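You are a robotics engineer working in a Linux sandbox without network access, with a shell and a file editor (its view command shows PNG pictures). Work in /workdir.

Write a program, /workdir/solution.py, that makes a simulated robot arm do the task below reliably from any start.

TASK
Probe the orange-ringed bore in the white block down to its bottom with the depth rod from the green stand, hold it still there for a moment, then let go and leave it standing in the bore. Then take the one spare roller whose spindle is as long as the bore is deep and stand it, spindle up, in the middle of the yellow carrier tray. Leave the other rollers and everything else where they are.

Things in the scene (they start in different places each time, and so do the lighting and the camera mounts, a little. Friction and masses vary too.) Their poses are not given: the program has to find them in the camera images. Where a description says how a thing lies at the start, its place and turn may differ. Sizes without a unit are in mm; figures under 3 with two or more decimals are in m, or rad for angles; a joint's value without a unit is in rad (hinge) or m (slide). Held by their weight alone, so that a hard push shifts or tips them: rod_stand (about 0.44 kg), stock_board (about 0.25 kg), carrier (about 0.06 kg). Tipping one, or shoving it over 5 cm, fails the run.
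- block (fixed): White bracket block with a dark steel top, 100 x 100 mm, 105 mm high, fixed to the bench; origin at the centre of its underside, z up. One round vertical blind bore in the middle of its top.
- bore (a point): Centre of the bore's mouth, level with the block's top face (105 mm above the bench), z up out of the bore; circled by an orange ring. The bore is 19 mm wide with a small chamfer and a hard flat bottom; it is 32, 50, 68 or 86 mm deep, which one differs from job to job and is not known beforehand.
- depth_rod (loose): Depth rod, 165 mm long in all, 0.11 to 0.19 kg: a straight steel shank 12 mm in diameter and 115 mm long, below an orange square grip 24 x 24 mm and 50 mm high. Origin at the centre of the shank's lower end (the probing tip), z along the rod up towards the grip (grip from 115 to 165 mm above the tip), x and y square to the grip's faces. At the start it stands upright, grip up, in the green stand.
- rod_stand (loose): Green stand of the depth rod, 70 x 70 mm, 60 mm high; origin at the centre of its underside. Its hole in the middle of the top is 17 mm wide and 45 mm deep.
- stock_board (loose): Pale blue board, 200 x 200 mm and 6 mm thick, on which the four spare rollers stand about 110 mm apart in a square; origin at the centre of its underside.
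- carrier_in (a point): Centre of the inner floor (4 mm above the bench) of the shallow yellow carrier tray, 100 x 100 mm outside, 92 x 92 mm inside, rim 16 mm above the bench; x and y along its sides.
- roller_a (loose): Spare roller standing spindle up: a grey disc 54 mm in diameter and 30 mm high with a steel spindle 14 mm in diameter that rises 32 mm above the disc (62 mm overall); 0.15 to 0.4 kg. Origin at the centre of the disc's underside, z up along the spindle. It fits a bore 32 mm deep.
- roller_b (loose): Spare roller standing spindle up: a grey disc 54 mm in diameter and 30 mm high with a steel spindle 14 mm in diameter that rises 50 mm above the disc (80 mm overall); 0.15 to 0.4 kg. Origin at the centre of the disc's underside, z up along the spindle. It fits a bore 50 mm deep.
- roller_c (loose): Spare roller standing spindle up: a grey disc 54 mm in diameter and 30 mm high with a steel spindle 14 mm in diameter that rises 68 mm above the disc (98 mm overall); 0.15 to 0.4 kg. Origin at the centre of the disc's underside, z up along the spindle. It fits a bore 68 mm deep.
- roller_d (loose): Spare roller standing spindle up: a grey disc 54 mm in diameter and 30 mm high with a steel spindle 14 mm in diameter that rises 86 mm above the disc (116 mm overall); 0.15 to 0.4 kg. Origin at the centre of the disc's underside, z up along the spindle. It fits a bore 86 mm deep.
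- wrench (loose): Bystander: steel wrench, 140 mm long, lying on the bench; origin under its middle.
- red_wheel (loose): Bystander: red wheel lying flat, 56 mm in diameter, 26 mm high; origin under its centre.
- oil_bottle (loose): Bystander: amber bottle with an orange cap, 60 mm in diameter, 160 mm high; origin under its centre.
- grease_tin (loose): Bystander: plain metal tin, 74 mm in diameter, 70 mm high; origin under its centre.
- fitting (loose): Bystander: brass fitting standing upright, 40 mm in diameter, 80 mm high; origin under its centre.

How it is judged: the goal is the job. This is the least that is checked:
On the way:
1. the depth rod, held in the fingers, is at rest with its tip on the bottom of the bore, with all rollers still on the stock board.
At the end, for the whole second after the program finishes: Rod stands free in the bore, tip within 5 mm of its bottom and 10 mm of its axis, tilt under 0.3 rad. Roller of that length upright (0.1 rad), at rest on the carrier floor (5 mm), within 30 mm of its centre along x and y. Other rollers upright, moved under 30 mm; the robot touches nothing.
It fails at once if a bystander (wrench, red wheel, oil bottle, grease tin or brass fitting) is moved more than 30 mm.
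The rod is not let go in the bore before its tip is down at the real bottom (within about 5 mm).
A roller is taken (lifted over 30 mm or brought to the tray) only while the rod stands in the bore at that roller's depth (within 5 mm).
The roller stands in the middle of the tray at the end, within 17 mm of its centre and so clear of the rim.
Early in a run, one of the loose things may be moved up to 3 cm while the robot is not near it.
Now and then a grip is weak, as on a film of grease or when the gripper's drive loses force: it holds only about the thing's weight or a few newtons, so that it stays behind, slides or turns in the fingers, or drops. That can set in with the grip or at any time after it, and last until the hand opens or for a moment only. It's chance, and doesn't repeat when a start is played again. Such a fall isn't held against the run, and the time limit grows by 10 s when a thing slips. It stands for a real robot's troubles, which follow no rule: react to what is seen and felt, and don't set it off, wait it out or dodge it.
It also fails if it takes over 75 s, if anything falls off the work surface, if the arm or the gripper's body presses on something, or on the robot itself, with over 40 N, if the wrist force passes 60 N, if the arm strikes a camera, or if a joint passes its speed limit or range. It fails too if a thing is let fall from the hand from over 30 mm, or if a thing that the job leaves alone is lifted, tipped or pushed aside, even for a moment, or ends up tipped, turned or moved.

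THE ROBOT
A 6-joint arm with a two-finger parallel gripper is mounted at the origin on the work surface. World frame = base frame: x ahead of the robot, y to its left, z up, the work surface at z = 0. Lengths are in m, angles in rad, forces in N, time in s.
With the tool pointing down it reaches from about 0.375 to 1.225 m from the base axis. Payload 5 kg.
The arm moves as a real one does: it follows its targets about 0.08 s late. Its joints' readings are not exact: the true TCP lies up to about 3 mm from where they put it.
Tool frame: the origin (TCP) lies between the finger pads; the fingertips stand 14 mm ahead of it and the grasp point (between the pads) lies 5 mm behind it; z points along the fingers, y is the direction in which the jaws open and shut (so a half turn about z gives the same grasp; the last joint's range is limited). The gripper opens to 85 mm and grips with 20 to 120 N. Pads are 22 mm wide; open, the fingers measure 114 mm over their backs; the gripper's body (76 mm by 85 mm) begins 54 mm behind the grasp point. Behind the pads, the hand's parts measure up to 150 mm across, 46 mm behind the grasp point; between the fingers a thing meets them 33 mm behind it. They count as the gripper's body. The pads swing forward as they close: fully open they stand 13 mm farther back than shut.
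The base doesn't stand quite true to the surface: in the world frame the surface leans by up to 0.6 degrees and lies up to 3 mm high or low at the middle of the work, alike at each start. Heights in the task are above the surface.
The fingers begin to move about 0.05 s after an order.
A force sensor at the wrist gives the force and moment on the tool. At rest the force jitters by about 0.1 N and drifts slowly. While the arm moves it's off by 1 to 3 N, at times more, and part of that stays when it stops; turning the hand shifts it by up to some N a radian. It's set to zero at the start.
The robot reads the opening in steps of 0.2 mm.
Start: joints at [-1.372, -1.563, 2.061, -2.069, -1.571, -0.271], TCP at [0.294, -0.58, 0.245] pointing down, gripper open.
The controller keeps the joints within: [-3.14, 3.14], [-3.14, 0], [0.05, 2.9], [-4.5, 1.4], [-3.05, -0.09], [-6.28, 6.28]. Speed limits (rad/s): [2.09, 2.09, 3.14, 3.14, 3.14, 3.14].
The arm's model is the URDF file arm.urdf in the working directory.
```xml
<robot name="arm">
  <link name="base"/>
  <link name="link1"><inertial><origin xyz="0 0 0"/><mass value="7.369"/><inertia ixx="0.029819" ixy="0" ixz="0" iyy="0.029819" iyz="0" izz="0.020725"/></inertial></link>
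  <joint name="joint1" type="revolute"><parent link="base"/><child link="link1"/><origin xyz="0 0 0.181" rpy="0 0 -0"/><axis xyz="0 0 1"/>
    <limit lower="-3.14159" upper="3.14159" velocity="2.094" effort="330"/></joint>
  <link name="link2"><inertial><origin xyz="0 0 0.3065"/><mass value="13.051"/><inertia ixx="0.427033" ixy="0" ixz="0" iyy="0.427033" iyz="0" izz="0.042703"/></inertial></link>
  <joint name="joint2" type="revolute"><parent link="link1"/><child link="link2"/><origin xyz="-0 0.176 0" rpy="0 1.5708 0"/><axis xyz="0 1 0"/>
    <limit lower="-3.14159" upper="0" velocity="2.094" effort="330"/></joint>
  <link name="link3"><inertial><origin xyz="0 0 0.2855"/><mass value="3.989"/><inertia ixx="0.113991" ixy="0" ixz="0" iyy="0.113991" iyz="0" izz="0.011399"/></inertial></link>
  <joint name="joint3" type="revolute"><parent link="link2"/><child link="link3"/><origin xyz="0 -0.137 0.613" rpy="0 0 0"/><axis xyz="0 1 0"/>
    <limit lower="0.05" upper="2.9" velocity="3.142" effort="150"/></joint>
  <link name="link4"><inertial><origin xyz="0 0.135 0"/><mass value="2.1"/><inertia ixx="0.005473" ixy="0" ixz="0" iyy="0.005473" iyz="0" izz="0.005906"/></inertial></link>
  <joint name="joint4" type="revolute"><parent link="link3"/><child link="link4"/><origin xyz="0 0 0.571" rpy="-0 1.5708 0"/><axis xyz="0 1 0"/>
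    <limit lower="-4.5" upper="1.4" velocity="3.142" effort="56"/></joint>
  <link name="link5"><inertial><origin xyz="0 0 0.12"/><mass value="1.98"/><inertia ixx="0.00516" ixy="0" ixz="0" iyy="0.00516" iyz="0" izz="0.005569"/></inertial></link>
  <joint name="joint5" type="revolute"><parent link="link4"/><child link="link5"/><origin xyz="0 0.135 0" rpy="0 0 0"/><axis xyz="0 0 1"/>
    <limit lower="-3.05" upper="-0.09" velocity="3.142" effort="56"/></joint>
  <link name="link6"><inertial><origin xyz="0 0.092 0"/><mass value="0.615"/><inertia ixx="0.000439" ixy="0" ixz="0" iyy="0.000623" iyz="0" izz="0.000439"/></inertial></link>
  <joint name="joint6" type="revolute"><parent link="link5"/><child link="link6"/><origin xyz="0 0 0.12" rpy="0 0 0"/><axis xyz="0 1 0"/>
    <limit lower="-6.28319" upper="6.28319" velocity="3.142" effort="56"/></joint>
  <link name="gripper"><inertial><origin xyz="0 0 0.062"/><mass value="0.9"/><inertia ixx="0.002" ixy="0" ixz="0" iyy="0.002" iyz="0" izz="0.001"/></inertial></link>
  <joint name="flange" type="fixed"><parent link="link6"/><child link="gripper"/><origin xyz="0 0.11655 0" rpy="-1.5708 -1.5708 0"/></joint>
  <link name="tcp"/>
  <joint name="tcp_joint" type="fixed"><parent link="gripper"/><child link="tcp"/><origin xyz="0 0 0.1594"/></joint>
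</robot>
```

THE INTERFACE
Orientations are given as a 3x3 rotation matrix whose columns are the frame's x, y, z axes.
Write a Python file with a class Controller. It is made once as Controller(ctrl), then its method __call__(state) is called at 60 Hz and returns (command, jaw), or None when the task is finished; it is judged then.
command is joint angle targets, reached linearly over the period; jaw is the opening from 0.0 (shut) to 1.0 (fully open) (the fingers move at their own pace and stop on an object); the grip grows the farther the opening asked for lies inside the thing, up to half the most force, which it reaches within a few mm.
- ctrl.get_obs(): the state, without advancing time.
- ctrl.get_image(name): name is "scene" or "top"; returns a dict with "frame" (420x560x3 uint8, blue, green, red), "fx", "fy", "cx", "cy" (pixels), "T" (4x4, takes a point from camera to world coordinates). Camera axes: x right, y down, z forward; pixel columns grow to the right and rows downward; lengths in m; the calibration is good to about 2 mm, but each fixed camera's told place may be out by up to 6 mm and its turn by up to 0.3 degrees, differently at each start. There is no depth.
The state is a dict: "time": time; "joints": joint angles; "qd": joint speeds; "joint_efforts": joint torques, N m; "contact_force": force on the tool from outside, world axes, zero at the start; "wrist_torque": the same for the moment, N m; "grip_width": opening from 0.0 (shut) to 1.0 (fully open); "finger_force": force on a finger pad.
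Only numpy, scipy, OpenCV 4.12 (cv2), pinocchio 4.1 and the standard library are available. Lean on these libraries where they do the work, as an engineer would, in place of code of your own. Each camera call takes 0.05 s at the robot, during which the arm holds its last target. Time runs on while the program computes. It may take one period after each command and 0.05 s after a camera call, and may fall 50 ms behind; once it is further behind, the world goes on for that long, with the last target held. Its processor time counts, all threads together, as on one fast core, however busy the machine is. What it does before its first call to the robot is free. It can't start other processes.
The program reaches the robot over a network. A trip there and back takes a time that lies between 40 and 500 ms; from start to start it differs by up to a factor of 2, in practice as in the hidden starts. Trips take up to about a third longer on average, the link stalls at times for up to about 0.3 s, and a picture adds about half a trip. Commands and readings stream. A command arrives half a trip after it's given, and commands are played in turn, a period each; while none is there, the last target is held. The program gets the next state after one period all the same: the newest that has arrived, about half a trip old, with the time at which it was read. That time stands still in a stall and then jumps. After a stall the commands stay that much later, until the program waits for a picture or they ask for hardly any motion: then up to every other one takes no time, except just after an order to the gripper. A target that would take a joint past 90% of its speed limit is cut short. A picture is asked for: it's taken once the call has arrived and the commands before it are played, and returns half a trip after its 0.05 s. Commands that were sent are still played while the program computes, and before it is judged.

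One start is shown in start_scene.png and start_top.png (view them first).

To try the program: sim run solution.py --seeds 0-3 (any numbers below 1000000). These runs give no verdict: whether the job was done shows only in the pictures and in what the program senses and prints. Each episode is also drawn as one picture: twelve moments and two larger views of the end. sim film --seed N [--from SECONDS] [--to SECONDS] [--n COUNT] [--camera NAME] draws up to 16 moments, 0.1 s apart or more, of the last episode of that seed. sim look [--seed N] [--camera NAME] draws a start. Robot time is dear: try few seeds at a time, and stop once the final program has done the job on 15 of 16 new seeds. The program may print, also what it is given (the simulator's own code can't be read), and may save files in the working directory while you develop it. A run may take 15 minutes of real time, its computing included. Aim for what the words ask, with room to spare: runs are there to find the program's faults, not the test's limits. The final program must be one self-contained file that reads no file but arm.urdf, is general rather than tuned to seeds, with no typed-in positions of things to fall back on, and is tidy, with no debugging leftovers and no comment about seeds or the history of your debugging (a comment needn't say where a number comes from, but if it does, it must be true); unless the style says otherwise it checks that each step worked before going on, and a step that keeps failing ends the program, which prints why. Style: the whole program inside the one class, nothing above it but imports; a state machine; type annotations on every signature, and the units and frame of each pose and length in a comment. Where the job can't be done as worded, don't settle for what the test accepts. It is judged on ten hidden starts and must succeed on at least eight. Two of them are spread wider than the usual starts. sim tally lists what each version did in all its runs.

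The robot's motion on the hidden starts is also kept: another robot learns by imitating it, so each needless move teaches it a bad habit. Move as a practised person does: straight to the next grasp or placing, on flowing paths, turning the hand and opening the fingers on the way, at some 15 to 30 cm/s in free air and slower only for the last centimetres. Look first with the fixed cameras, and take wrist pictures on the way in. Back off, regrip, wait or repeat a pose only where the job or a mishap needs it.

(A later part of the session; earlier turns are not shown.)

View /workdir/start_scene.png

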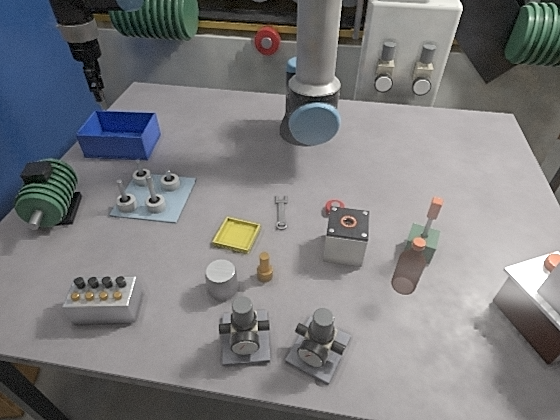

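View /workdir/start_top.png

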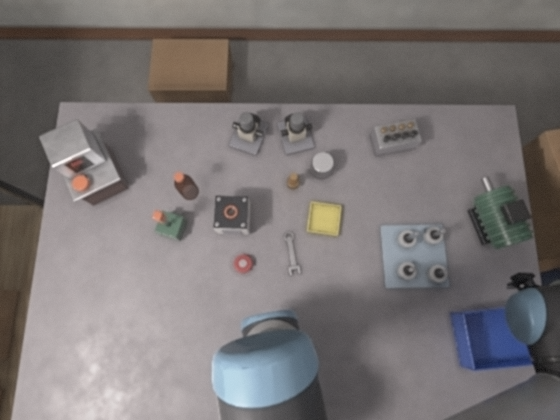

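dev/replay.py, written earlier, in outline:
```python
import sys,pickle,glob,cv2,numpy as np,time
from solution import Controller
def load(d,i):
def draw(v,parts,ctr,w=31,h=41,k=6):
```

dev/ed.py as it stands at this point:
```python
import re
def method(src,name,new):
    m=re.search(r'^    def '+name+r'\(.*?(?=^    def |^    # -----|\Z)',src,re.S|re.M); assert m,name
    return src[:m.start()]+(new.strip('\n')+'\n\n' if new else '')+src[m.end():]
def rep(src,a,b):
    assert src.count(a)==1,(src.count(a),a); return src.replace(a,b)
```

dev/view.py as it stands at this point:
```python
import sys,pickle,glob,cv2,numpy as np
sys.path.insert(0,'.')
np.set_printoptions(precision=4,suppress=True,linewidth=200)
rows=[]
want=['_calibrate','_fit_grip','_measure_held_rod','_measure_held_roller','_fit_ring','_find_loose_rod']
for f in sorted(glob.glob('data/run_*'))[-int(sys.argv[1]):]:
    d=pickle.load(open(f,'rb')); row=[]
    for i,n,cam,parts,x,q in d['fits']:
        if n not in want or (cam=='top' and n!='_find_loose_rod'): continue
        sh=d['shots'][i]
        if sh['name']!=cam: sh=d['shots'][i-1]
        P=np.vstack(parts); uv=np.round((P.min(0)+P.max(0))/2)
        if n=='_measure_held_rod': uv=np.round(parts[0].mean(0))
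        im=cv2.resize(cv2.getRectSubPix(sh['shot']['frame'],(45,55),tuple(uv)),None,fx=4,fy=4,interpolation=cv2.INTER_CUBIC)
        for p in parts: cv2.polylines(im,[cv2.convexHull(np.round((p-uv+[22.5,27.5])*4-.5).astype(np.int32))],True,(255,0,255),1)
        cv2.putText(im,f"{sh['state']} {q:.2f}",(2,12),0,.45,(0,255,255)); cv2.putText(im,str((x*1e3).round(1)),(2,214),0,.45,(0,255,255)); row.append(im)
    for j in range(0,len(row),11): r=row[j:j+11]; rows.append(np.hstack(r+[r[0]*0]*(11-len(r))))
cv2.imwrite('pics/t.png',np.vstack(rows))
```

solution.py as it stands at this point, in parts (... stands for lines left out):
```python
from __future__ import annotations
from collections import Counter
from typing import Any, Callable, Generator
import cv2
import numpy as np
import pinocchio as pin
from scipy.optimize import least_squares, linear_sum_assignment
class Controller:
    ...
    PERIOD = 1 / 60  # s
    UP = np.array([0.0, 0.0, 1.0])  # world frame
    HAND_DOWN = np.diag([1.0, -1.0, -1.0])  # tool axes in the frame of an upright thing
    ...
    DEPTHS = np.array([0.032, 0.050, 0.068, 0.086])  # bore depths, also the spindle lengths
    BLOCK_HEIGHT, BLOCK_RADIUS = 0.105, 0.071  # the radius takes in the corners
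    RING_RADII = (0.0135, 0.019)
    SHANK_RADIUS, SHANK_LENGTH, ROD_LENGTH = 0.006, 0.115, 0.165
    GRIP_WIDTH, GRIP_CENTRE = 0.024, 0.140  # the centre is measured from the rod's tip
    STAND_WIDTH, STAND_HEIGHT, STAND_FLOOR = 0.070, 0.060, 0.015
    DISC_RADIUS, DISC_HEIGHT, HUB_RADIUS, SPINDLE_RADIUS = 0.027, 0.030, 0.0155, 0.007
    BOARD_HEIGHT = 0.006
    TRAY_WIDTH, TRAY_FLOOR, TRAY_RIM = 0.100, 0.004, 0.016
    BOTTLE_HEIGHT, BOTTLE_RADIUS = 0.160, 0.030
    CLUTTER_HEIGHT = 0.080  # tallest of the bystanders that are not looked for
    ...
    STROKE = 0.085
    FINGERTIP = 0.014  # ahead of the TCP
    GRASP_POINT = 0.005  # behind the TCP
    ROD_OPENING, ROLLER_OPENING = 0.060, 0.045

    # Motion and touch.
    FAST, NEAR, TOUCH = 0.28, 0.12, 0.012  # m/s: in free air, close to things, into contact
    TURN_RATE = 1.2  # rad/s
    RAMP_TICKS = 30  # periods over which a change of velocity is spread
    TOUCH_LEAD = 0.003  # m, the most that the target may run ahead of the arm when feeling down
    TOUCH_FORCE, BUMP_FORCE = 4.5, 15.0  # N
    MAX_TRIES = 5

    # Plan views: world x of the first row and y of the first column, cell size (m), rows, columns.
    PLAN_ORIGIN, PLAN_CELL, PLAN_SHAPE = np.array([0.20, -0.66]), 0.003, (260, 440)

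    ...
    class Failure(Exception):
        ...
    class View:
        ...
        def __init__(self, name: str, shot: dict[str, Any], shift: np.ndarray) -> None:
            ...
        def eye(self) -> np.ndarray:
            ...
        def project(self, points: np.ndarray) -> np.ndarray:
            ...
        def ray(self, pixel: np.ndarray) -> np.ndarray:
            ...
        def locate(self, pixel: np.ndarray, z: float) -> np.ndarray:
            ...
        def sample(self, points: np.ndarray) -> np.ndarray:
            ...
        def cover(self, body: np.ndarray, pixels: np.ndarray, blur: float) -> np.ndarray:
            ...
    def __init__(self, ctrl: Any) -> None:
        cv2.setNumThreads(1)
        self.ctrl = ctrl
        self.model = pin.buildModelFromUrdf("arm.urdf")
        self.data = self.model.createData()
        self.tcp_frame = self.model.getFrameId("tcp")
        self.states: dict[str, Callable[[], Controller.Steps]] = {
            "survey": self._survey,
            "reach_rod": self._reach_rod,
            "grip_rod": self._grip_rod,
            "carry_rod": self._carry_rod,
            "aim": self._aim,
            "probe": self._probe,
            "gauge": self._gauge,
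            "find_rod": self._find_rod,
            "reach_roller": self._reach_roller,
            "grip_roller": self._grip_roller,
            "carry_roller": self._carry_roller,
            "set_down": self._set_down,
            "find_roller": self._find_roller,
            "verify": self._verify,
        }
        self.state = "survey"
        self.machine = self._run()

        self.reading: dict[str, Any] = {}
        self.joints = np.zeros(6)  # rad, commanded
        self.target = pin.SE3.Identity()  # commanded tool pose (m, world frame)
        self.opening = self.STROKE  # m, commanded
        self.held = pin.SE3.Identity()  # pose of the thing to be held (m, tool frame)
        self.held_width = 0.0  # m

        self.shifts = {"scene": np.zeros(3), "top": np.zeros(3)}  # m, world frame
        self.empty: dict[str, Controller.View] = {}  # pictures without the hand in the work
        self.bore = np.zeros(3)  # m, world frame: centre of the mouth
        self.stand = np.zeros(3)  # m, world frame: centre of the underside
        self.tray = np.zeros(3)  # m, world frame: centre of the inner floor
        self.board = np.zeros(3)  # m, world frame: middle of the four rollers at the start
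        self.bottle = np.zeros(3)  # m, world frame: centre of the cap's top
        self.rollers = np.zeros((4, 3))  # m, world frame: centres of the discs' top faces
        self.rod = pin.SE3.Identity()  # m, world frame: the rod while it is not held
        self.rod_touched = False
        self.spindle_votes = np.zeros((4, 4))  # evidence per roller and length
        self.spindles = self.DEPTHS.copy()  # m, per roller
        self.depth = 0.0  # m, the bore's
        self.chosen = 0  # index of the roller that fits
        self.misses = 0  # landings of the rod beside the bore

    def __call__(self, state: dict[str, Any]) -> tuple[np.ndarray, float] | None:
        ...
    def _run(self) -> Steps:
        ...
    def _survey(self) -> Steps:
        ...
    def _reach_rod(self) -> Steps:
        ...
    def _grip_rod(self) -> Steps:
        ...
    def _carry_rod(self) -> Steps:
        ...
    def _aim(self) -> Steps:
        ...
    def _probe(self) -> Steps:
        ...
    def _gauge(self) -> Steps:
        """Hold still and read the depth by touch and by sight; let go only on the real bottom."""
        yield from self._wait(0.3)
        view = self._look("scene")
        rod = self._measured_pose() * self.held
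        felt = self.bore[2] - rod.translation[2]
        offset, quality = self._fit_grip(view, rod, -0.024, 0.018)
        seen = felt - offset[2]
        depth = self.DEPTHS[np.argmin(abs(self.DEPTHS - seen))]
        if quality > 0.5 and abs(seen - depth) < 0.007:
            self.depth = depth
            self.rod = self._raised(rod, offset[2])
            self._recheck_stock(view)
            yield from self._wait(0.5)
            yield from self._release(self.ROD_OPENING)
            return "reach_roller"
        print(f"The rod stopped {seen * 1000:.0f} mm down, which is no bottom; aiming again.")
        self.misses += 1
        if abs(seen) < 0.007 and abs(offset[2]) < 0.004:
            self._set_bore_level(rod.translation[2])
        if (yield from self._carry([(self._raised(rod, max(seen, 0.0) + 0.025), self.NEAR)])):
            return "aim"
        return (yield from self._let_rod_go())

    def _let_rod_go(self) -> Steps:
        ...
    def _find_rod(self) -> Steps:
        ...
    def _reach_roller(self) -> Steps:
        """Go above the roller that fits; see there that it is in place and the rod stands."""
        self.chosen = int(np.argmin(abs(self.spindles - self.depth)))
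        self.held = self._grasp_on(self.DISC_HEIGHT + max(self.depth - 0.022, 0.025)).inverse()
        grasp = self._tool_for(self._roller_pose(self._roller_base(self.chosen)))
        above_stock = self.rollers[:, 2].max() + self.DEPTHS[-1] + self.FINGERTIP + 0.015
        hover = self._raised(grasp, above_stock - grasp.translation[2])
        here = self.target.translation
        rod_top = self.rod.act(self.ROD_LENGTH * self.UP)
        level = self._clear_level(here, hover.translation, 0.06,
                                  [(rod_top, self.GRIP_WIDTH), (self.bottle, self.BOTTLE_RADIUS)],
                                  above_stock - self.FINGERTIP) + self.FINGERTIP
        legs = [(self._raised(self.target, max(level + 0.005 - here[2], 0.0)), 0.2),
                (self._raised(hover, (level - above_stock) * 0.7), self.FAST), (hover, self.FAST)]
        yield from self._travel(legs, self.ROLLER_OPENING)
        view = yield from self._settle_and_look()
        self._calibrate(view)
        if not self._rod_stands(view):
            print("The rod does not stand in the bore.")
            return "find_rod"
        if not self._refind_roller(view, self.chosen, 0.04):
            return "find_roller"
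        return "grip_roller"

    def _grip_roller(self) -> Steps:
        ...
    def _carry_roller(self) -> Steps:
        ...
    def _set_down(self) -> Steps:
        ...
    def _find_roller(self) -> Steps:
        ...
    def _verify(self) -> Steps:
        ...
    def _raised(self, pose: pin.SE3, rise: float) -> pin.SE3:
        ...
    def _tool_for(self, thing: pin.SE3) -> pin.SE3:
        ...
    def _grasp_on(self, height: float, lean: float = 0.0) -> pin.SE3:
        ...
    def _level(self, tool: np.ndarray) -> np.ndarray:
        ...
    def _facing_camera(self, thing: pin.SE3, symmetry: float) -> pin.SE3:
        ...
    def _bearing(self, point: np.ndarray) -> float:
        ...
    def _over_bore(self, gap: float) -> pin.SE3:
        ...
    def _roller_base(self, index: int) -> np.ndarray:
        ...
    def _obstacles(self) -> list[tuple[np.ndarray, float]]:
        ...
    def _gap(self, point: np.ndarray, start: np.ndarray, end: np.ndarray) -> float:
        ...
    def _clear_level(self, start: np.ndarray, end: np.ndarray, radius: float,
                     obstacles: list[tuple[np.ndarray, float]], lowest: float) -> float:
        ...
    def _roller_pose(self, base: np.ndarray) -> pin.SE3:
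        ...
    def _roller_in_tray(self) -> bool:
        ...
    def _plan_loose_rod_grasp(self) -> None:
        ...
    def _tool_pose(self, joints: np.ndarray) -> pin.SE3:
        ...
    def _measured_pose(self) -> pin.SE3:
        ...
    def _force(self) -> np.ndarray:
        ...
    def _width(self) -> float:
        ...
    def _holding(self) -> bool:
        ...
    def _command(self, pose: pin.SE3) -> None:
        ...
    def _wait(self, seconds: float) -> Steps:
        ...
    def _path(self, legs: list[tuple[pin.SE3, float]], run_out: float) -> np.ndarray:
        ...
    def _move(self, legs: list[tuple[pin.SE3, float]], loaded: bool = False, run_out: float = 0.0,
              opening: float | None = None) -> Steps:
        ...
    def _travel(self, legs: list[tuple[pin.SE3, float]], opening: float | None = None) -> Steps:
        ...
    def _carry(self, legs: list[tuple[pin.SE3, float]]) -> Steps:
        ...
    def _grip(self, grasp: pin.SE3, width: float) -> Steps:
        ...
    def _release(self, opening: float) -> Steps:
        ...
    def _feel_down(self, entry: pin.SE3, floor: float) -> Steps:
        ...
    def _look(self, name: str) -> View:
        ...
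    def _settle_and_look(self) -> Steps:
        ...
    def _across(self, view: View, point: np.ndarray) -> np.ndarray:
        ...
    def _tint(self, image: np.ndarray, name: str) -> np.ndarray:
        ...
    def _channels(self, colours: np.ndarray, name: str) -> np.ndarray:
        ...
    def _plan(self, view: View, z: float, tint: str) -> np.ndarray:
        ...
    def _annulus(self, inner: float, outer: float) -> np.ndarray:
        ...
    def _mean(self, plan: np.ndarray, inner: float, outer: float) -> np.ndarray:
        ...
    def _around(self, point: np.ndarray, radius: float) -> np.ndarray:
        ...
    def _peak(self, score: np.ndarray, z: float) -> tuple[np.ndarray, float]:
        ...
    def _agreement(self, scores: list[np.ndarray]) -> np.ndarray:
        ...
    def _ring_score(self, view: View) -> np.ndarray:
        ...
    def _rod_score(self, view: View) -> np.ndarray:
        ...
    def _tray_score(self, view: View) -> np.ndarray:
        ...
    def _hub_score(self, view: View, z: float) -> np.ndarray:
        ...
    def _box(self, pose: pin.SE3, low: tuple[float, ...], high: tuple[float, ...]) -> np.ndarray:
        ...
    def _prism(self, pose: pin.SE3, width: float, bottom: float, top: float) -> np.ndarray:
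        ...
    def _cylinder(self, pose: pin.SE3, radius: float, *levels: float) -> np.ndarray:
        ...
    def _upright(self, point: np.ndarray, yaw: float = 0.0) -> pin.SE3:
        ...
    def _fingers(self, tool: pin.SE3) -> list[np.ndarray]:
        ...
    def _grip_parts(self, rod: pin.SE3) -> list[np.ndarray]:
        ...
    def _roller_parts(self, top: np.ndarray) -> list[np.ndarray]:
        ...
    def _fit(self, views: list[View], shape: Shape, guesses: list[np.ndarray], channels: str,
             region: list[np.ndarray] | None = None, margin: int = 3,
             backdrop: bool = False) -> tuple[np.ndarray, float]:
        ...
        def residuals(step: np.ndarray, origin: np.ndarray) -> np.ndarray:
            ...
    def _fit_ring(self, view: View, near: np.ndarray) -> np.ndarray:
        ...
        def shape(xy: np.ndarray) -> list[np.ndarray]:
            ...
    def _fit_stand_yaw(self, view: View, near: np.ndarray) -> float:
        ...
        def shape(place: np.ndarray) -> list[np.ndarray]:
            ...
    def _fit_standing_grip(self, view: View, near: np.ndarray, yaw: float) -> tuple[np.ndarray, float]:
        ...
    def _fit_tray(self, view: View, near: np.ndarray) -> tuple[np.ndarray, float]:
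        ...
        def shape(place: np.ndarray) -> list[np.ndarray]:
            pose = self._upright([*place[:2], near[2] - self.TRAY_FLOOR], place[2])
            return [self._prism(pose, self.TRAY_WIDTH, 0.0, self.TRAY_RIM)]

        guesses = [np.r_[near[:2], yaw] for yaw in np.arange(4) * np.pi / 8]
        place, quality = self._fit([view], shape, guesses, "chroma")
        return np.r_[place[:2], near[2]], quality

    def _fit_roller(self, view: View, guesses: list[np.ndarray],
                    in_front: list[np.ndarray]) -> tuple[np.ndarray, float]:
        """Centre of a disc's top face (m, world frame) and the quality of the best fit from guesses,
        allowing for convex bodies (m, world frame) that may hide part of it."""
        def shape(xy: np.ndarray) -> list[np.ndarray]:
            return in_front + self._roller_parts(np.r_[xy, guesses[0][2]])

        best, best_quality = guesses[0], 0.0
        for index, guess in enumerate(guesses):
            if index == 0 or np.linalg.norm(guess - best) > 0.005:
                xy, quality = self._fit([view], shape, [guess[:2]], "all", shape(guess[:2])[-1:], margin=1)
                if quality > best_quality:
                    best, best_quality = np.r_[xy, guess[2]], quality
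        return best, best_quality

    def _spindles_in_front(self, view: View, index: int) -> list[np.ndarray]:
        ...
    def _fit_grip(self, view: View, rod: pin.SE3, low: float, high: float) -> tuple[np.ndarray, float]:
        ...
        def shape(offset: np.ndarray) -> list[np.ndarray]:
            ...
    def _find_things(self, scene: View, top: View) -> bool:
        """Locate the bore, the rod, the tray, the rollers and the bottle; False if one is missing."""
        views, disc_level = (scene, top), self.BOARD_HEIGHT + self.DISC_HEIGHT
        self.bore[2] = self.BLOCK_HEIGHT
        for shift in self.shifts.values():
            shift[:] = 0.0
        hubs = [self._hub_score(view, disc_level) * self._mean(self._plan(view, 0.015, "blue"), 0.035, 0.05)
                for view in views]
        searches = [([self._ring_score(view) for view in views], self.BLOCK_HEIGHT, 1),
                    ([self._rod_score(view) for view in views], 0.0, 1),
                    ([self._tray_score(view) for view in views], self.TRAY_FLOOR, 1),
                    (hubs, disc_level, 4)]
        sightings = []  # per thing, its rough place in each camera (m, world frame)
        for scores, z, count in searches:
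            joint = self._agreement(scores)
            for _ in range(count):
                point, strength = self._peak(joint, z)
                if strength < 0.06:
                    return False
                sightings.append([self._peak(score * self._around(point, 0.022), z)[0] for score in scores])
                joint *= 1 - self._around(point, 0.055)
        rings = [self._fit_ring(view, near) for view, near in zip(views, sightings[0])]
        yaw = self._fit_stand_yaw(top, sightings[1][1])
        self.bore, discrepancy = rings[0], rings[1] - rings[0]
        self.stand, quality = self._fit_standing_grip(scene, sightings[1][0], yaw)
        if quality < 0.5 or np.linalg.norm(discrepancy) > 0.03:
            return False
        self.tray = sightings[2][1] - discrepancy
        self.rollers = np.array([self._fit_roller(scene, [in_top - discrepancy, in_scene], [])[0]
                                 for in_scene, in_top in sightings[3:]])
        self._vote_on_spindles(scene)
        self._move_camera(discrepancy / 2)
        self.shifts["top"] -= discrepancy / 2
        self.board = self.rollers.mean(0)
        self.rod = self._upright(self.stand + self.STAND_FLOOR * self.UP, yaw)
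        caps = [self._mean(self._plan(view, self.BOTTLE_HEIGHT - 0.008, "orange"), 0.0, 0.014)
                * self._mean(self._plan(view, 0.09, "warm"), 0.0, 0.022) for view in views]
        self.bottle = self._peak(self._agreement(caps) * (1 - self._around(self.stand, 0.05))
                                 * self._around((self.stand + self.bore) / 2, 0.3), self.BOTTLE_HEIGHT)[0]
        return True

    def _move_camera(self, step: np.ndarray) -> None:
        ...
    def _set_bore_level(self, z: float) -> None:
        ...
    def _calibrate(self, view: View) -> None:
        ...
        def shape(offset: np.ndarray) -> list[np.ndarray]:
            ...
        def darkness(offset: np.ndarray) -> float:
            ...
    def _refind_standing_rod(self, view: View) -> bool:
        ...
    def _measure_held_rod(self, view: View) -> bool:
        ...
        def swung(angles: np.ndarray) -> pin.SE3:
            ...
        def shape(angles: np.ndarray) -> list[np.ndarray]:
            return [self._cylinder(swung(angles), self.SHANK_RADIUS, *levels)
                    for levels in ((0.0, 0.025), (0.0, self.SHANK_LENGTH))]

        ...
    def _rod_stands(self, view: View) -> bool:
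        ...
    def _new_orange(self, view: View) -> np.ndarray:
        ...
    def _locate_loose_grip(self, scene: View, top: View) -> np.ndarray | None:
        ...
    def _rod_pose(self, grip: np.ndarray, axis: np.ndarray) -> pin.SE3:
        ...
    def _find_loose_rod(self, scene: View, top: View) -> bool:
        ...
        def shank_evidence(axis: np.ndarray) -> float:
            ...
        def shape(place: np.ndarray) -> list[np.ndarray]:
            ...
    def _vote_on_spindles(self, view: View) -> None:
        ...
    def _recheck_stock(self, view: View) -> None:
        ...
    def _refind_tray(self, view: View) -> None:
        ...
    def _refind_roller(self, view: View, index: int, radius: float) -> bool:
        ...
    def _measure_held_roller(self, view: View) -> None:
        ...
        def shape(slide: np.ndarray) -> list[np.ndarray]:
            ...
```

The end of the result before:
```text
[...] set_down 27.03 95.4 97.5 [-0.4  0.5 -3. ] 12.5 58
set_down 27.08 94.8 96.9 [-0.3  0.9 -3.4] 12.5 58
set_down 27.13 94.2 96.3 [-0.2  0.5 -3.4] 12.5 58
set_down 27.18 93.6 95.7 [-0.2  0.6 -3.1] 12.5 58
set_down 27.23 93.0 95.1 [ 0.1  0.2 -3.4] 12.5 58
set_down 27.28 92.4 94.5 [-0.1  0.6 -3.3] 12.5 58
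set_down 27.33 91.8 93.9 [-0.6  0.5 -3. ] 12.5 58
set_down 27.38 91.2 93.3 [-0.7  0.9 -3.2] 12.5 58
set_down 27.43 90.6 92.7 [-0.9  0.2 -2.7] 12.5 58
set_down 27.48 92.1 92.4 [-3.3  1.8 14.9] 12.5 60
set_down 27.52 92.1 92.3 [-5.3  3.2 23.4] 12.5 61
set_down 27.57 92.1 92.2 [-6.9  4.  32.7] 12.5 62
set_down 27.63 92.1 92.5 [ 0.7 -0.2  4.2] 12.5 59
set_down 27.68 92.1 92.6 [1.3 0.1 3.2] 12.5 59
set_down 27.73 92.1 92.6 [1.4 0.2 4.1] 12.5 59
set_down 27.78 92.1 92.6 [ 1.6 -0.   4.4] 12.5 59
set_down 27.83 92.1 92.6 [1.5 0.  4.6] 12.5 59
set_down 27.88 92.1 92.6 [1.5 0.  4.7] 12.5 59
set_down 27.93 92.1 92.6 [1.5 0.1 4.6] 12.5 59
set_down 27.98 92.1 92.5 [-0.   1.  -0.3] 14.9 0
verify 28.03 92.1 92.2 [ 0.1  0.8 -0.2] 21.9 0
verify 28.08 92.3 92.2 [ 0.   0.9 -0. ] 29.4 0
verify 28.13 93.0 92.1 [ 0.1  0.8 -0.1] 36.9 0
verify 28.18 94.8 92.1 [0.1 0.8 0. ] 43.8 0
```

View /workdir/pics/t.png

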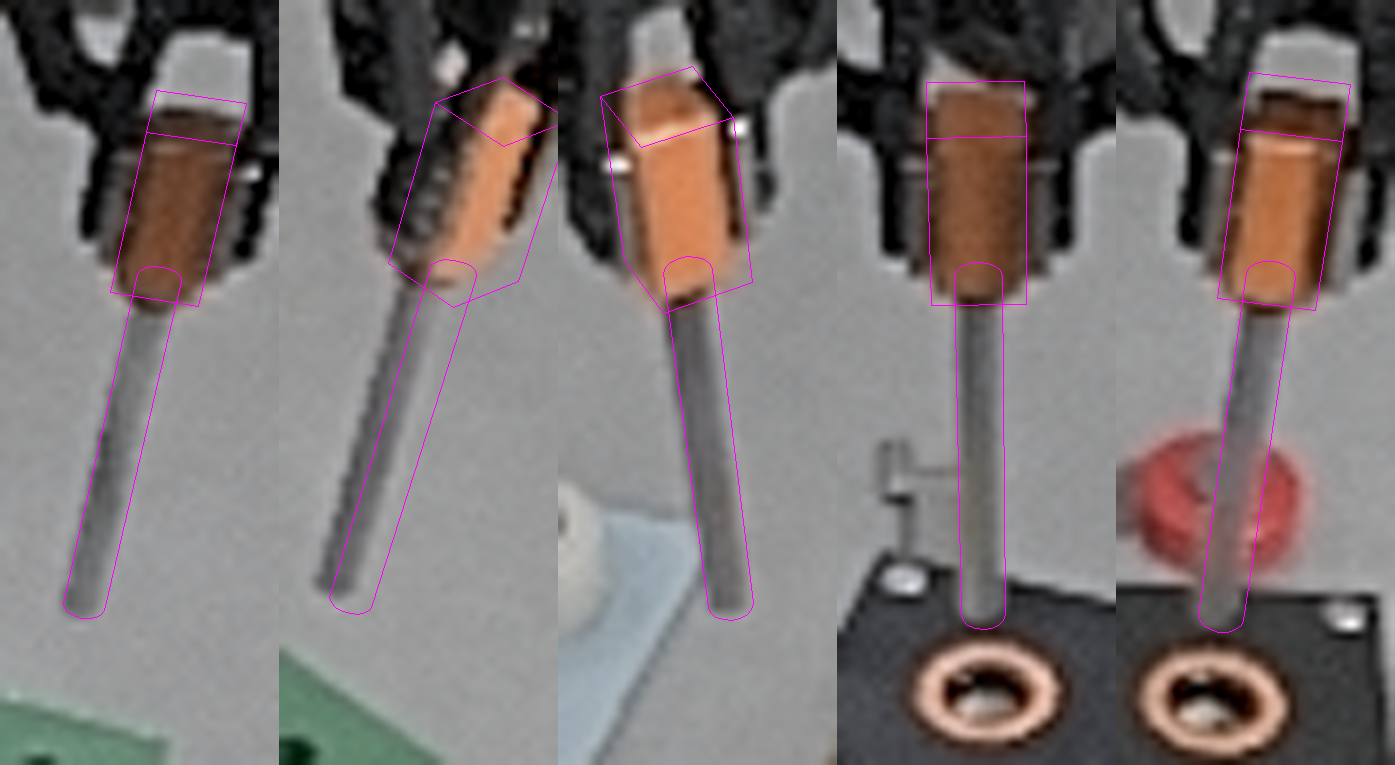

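```bash
cd /workdir; cat > dev/t9.py <<'E'
import sys; sys.path.insert(0,'dev')
from replay import *
d=pickle.load(open(sorted(glob.glob('data/run_*'))[1],'rb')); log=d['log']
k=0
for i,(s,r,T,M,op,h) in enumerate(log):
    if s=='probe' and log[i-1][0]!='probe': k+=1; print('--- try',k); n=0; last=None
    tip=(M@h)[:3,3]*1e3
    if s=='probe' and (100<tip[2]<107.5 and i%6==0 or tip[2]<100 and i%120==0) or s=='gauge' and log[i-1][0]!='gauge': print(s,round(r['time'],2),tip,r['contact_force'])
print([pickle.loads(s['vars'])['bore']*1e3 for s in d['shots'] if s['state']=='gauge'])
L=pickle.load(open('data/looks.pkl','rb'))
class Fake:
    def get_image(s,n): return s.d[n]
    def get_obs(s): return {}
D=[]
for s in range(100,150):
    k=Fake();k.d=L[s];c=Controller(k); c.empty={n:c._look(n) for n in c.shifts}; c._find_things(*c.empty.values()); v=c.empty['scene']
    b=c.bore; sh=lambda x:[c._cylinder(c._upright([*x,b[2]]),r,0.) for r in (.011,.0135,.019)]
    x,q=c._fit([v],sh,[b[:2]],'all')
    ac=c._across(v,c.rod.translation); sh=lambda x:[p+x[0]*ac+x[1]*c.UP for p in c._grip_parts(c.rod)]
    g,q2=c._fit([v],sh,[np.zeros(2)],'all')
    sh=lambda x:[c._cylinder(c.rod,.006,0,.13)+x[0]*ac]
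    h,q3=c._fit([v],sh,[np.zeros(1)],'all',[c._cylinder(c.rod,.006,.083,.092)],3)
    D.append(np.r_[x-b[:2],g,h]*1e3)
D=np.array(D); np.set_printoptions(precision=2); print('ring dx dy, grip across, up, shank across',np.median(D,0),np.median(abs(D-np.median(D,0)),0)*1.5, ac)
E
python3 dev/t9.py
```

```text
--- try 1
probe 9.64 [552.4 164.7 107.3] [-0.7  0.3 -1.6]
probe 9.74 [552.4 164.7 106.1] [-0.3 -0.4 -1.2]
probe 9.84 [552.4 164.7 104.9] [-0.6 -0.2 -1.5]
probe 9.94 [552.4 164.7 103.7] [-0.6 -0.3 -1. ]
probe 10.04 [552.4 164.7 102.5] [-0.6  0.5 -1.6]
probe 10.14 [552.4 164.7 101.3] [-0.9  0.1 -1.5]
probe 10.24 [552.4 164.7 100.1] [-0.2 -0.7 -1.7]
probe 10.84 [552.4 164.7  92.9] [-0.7  0.1 -1.7]
probe 12.84 [552.4 164.7  69. ] [-0.9  0.1 -1.3]
probe 14.84 [552.4 164.7  45. ] [-0.9 -0.6 -1.6]
probe 16.84 [552.4 164.7  21. ] [-0.3  0.4 -2. ]
gauge 17.24 [553.  164.7  20.4] [0.4 0.2 4.2]
--- try 2
probe 20.67 [552.4 164.7 107.2] [-0.6 -0.4 -1.5]
probe 20.77 [552.4 164.7 106. ] [-1.1 -0.4 -1.9]
probe 20.87 [552.4 164.7 104.8] [-0.3  0.1 -1.4]
probe 20.97 [552.4 164.7 103.6] [-0.2  0.2 -1.7]
probe 21.07 [552.4 164.7 102.4] [-0.6 -0.1 -1.9]
probe 21.17 [552.4 164.7 101.2] [-0.4 -0.2 -1.4]
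probe 23.17 [552.4 164.7  77.2] [-0.4 -0.  -1.6]
probe 25.17 [552.4 164.7  53.2] [-0.3  0.3 -1.5]
probe 27.17 [552.4 164.7  29.2] [-0.5 -0.4 -1.6]
gauge 28.25 [553.  164.7  20.4] [ 0.  -0.1  3.5]
--- try 3
probe 31.7 [556.3 164.3 107.1] [-0.4  0.1 -1.4]
probe 31.8 [556.6 164.3 106.1] [-2.  -0.5  7.7]
probe 31.9 [557.3 164.3 105.9] [-4.  -0.5 14.8]
probe 32.0 [557.  164.3 106.2] [ 0.6 -0.3  3. ]
probe 32.09 [557.  164.3 106.2] [ 0.7 -0.3  3.3]
gauge 32.13 [557.  164.3 106.2] [ 0.7 -0.3  3.5]
--- try 4
probe 34.83 [549.6 165.  106.9] [-0.1  0.4 -1.5]
probe 34.92 [549.6 165.  105.7] [-0.2 -0.1 -1.4]
probe 35.02 [549.6 165.  104.5] [-0.4  0.  -2. ]
probe 35.12 [549.6 165.  103.3] [-0.5 -0.  -1.2]
probe 35.23 [549.6 165.  102.1] [-0.5 -0.3 -1.6]
probe 35.33 [549.6 165.  100.9] [-0.7 -0.1 -1.2]
probe 35.83 [549.6 165.   94.9] [-0.   0.1 -1.1]
probe 37.83 [549.6 165.   70.9] [-0.5  0.  -1.3]
probe 39.83 [549.6 165.   46.9] [-0.8  0.1 -1.6]
probe 41.83 [549.6 165.   23.5] [-0.5 -0.3 -1.2]
gauge 42.44 [550.3 164.9  20.4] [0.6 0.2 3.9]
--- try 5
probe 46.06 [554.  168.6 107.2] [-0.5 -0.2 -1.5]
probe 46.16 [554.1 168.5 106. ] [-1.3 -0.3  4.1]
probe 46.26 [554.8 168.5 105.6] [-3.7 -0.9 15.1]
probe 46.36 [554.6 168.5 106. ] [-0.1 -0.3  3.4]
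probe 46.46 [554.6 168.5 106.1] [ 0.3 -0.5  3.8]
gauge 46.51 [554.6 168.5 106.1] [ 0.2 -0.5  3.7]
--- try 6
probe 49.19 [553.1 160.6 107.2] [-0.1 -0.4 -1.3]
probe 49.29 [553.2 160.6 106.1] [-1.1 -0.3  4.4]
probe 49.39 [553.8 160.6 105.5] [-2.1  1.1 11. ]
probe 49.49 [553.1 160.8 105.5] [-1.3  1.9 -0.9]
probe 49.59 [553.  160.8 105.5] [-1.2  1.7 -1. ]
probe 49.69 [553.  160.8 105.5] [-1.2  1.8 -0.9]
probe 49.79 [553.1 160.8 105.4] [-1.3  2.  -0.6]
probe 49.89 [553.  160.8 104.3] [-1.7  1.7 -0.8]
probe 49.99 [553.  160.8 103. ] [-1.3  2.2 -1.3]
probe 50.09 [553.  160.8 101.8] [-1.9  2.3 -0.9]
probe 50.19 [553.  160.9 100.6] [-1.8  2.1 -1.3]
probe 50.49 [552.9 160.9  97. ] [-1.6  1.9 -0.9]
probe 52.49 [552.9 161.   73. ] [-1.3  1.5 -0.7]
probe 54.49 [552.9 160.9  49.1] [-1.1  1.4 -0.8]
probe 56.49 [552.9 160.9  25.1] [-0.7  0.8 -1.1]
gauge 57.24 [553.5 160.9  20.4] [-2.3  1.2  7.7]
--- try 7
[array([552.5, 164.7, 105. ]), array([552.5, 164.7, 105. ]), array([552.5, 164.7, 105. ]), array([553.7, 164.6, 106.2]), array([553.7, 164.6, 106.2]), array([553.6, 164.6, 106.1])]
ring dx dy, grip across, up, shank across [ 0.07  0.06  0.08 -0.24  0.46] [0.36 0.48 0.47 1.32 1.1 ] [ 0.28  0.96 -0.  ]
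```

```bash
cd /workdir; cat > dev/e5.py <<'E'
from ed import *
s=open('solution.py').read()
s=rep(s,'''        seen = felt - offset[2]
        depth = self.DEPTHS[np.argmin(abs(self.DEPTHS - seen))]
        if quality > 0.5 and abs(seen - depth) < 0.007:
            self.depth = depth
            self.rod = self._raised(rod, offset[2])
''','''        slide = offset[2] if abs(offset[2]) > 0.005 else 0.0  # m, of the rod up the fingers
        reached = felt - slide
        depth = self.DEPTHS[np.argmin(abs(self.DEPTHS - reached))]
        if quality > 0.5 and abs(reached - depth) < 0.0075:
            self.depth = depth
            self.rod = self._raised(rod, slide)
''')
s=rep(s,'{seen * 1000:.0f}','{reached * 1000:.0f}')
s=rep(s,'if abs(seen) < 0.007 and abs(offset[2]) < 0.004:','if abs(reached) < 0.007 and not slide:')
s=rep(s,'max(seen, 0.0) + 0.025','max(felt, reached, 0.0) + 0.025')
s=rep(s,'((0.0, 0.025), (0.0, self.SHANK_LENGTH))','((0.001, 0.025), (0.001, self.SHANK_LENGTH))')
s=rep(s,'TOUCH_LEAD = 0.003 ','TOUCH_LEAD = 0.0025 ')
s=rep(s,'room / 3','room / 1.5')
open('solution.py','w').write(s)
E
python3 dev/e5.py
cat > dev/stats.py <<'E'
import sys,pickle,glob,numpy as np
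np.set_printoptions(precision=1,suppress=True,linewidth=200)
for f in sorted(glob.glob('data/run_*'))[-int(sys.argv[1]):]:
    d=pickle.load(open(f,'rb')); log=d['log']; S=np.array([l[0] for l in log]); F=np.array([l[1]['contact_force'] for l in log]); tip=np.array([(l[3]@l[5])[:3,3] for l in log])*1e3
    o=f[-8:-4]
    for st in('grip_rod','grip_roller'):
        i=np.where(S==st)[0]
        if len(i): o+=f' {st} F{F[i[-1]+3 if i[-1]+3<len(F) else -1]-F[i[0]]} w{log[i[-1]][1]["grip_width"]*85:.1f}'
    i=np.where(S=='probe')[0]
    if len(i)>30: o+=f' | side {np.median(F[i[-70:-30],:2],0)-F[i[0],:2]} peak {F[i,2].max():.0f} stand {pickle.loads([s for s in d["shots"] if s["state"]=="aim"][0]["vars"])["stand"][:2]*1e3} tip {tip[i[-1]]}'
    i=np.where(S=='set_down')[0]
    if len(i)>30: j=np.where(S=='grip_roller')[0][-1]; o+=f' | from {tip[j,:2]} set {tip[i[-12]]} peak {F[i,2].max():.0f}'
    V=pickle.loads(d['shots'][-1]['vars']); x=[x for x in d['fits'] if x[1]=='_fit_roller'][-1]; o+=f' end {(x[4]-V["tray"][:2])*1e3}'
    print(o)
E
python3 dev/mk.py; sim run dev/logged.py --seeds 10-15 | grep -v -e drawn -e printed -e workdir/data; python3 dev/view.py 6; python3 dev/stats.py 6
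```

View /workdir/pics/t.png

```text
seed 10: ran (34.78 s, 0.34 s of it while the program computed)
  peaks (forces smoothed over 0.04 s; joint_speed as a share of its limit): {'wrist_N': 22.33, 'joint_speed': 0.34}
    The rod stopped -0 mm down, which is no bottom; aiming again.
    The rod stopped 0 mm down, which is no bottom; aiming again.
    Done: the bore is 68 mm deep and its roller is in the tray.
    survey@0.0 reach_rod@0.3 grip_rod@4.4 carry_rod@5.9 aim@8.0 probe@8.2 gauge@9.9 aim@11.1 probe@11.3 gauge@13.0 aim@14.2 probe@14.4 gauge@21.7 reach_roller@22.9 grip_roller@26.0 carry_roller@27.5 set_down@30.0 verify@32.2 done@33.4 
seed 11: ran (29.82 s, 0.37 s of it while the program computed)
  peaks (forces smoothed over 0.04 s; joint_speed as a share of its limit): {'wrist_N': 25.08, 'joint_speed': 0.38}
    The roller slipped out of the fingers.
    Done: the bore is 32 mm deep and its roller is in the tray.
    survey@0.0 reach_rod@0.3 grip_rod@4.9 carry_rod@6.3 aim@8.4 probe@8.6 gauge@12.9 reach_roller@14.1 grip_roller@17.1 carry_roller@18.8 find_roller@19.6 reach_roller@20.7 grip_roller@21.4 carry_roller@23.1 set_down@25.2 verify@27.4 done@28.4 
seed 12: ran (28.36 s, 0.42 s of it while the program computed)
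  peaks (forces smoothed over 0.04 s; joint_speed as a share of its limit): {'wrist_N': 25.81, 'joint_speed': 0.42}
    Done: the bore is 50 mm deep and its roller is in the tray.
    survey@0.0 reach_rod@0.3 grip_rod@4.9 carry_rod@6.4 aim@8.8 probe@9.0 gauge@14.7 reach_roller@15.9 grip_roller@19.2 carry_roller@20.9 set_down@23.5 verify@25.9 done@26.9 
seed 13: ran (30.32 s, 0.33 s of it while the program computed)
  peaks (forces smoothed over 0.04 s; joint_speed as a share of its limit): {'wrist_N': 30.08, 'joint_speed': 0.34}
    The rod slipped out of the fingers.
    Done: the bore is 32 mm deep and its roller is in the tray.
    survey@0.0 reach_rod@0.3 grip_rod@5.0 carry_rod@6.4 reach_rod@7.6 grip_rod@8.4 carry_rod@9.8 aim@12.0 probe@12.2 gauge@16.5 reach_roller@17.7 grip_roller@20.9 carry_roller@22.7 set_down@25.4 verify@27.9 done@28.9 
seed 14: ran (29.66 s, 0.35 s of it while the program computed)
  peaks (forces smoothed over 0.04 s; joint_speed as a share of its limit): {'wrist_N': 32.87, 'joint_speed': 0.35}
    Done: the bore is 68 mm deep and its roller is in the tray.
    survey@0.0 reach_rod@0.4 grip_rod@4.8 carry_rod@6.2 aim@8.3 probe@8.5 gauge@15.4 reach_roller@16.7 grip_roller@20.2 carry_roller@21.7 set_down@24.5 verify@27.1 done@28.2 
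seed 15: ran (30.31 s, 0.38 s of it while the program computed)
  peaks (forces smoothed over 0.04 s; joint_speed as a share of its limit): {'wrist_N': 24.71, 'joint_speed': 0.42}
    The rod stopped -6 mm down, which is no bottom; aiming again.
    Done: the bore is 50 mm deep and its roller is in the tray.
    survey@0.0 reach_rod@0.3 grip_rod@4.7 carry_rod@6.2 aim@8.3 probe@8.6 gauge@9.9 aim@11.1 probe@11.3 gauge@17.2 reach_roller@18.4 grip_roller@21.5 carry_roller@23.2 set_down@25.5 verify@27.8 done@28.9 
6 run
4343 grip_rod F[ 0.1 -0.4  2.4] w23.1 grip_roller F[-0.4  0.1  1.3] w12.5 | side [ 0.3 -0.1] peak 18 stand [365.3 426.4] tip [607.3 212.9  56.9] | from [ 510.4 -314.9] set [624.5  40.8   2.5] peak 31 end [ 3.5 -1.9]
9059 grip_rod F[-0.6  0.3  2.4] w23.1 grip_roller F[-0.3  0.5  2.2] w12.5 | side [ 0.1 -0.4] peak 22 stand [492.7 272.3] tip [552.3  46.6  38. ] | from [ 413.6 -427. ] set [ 619.5 -185.     4.2] peak 26 end [ 1.2 -1.8]
0553 grip_rod F[-0.2 -0.3  1.9] w23.1 grip_roller F[-0.2  0.5  2.8] w12.0 | side [0.4 0. ] peak 19 stand [448.2 440. ] tip [530.8 236.5  74.2] | from [ 590.2 -213.1] set [496.8 -16.6   4.2] peak 31 end [ 2.4 -0.1]
7047 grip_rod F[-0.3  0.2  1.8] w23.1 grip_roller F[0.2 0.1 1.9] w12.0 | side [-0.   0.2] peak 18 stand [512.8 454.6] tip [580.7 222.6  74. ] | from [ 540.  -274.6] set [518.7  -1.    2.5] peak 36 end [ 3.8 -1.7]
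1941 grip_rod F[-0.2 -0.1  2.4] w23.1 grip_roller F[0.1 0.2 2. ] w12.5 | side [ 0.2 -0.1] peak 24 stand [478.6 344.5] tip [644.2 207.1  43.7] | from [ 507.4 -381.3] set [567.   10.7   2.1] peak 38 end [ 1.1 -2.4]
6495 grip_rod F[-1.  -0.8  3.6] w23.1 grip_roller F[-0.2  0.5  2.5] w12.5 | side [-0.   0.2] peak 20 stand [374.9 365.4] tip [603.3 251.6  61.3] | from [ 449.5 -194.6] set [659.4 -18.8   3.9] peak 29 end [ 0.8 -2.1]
```

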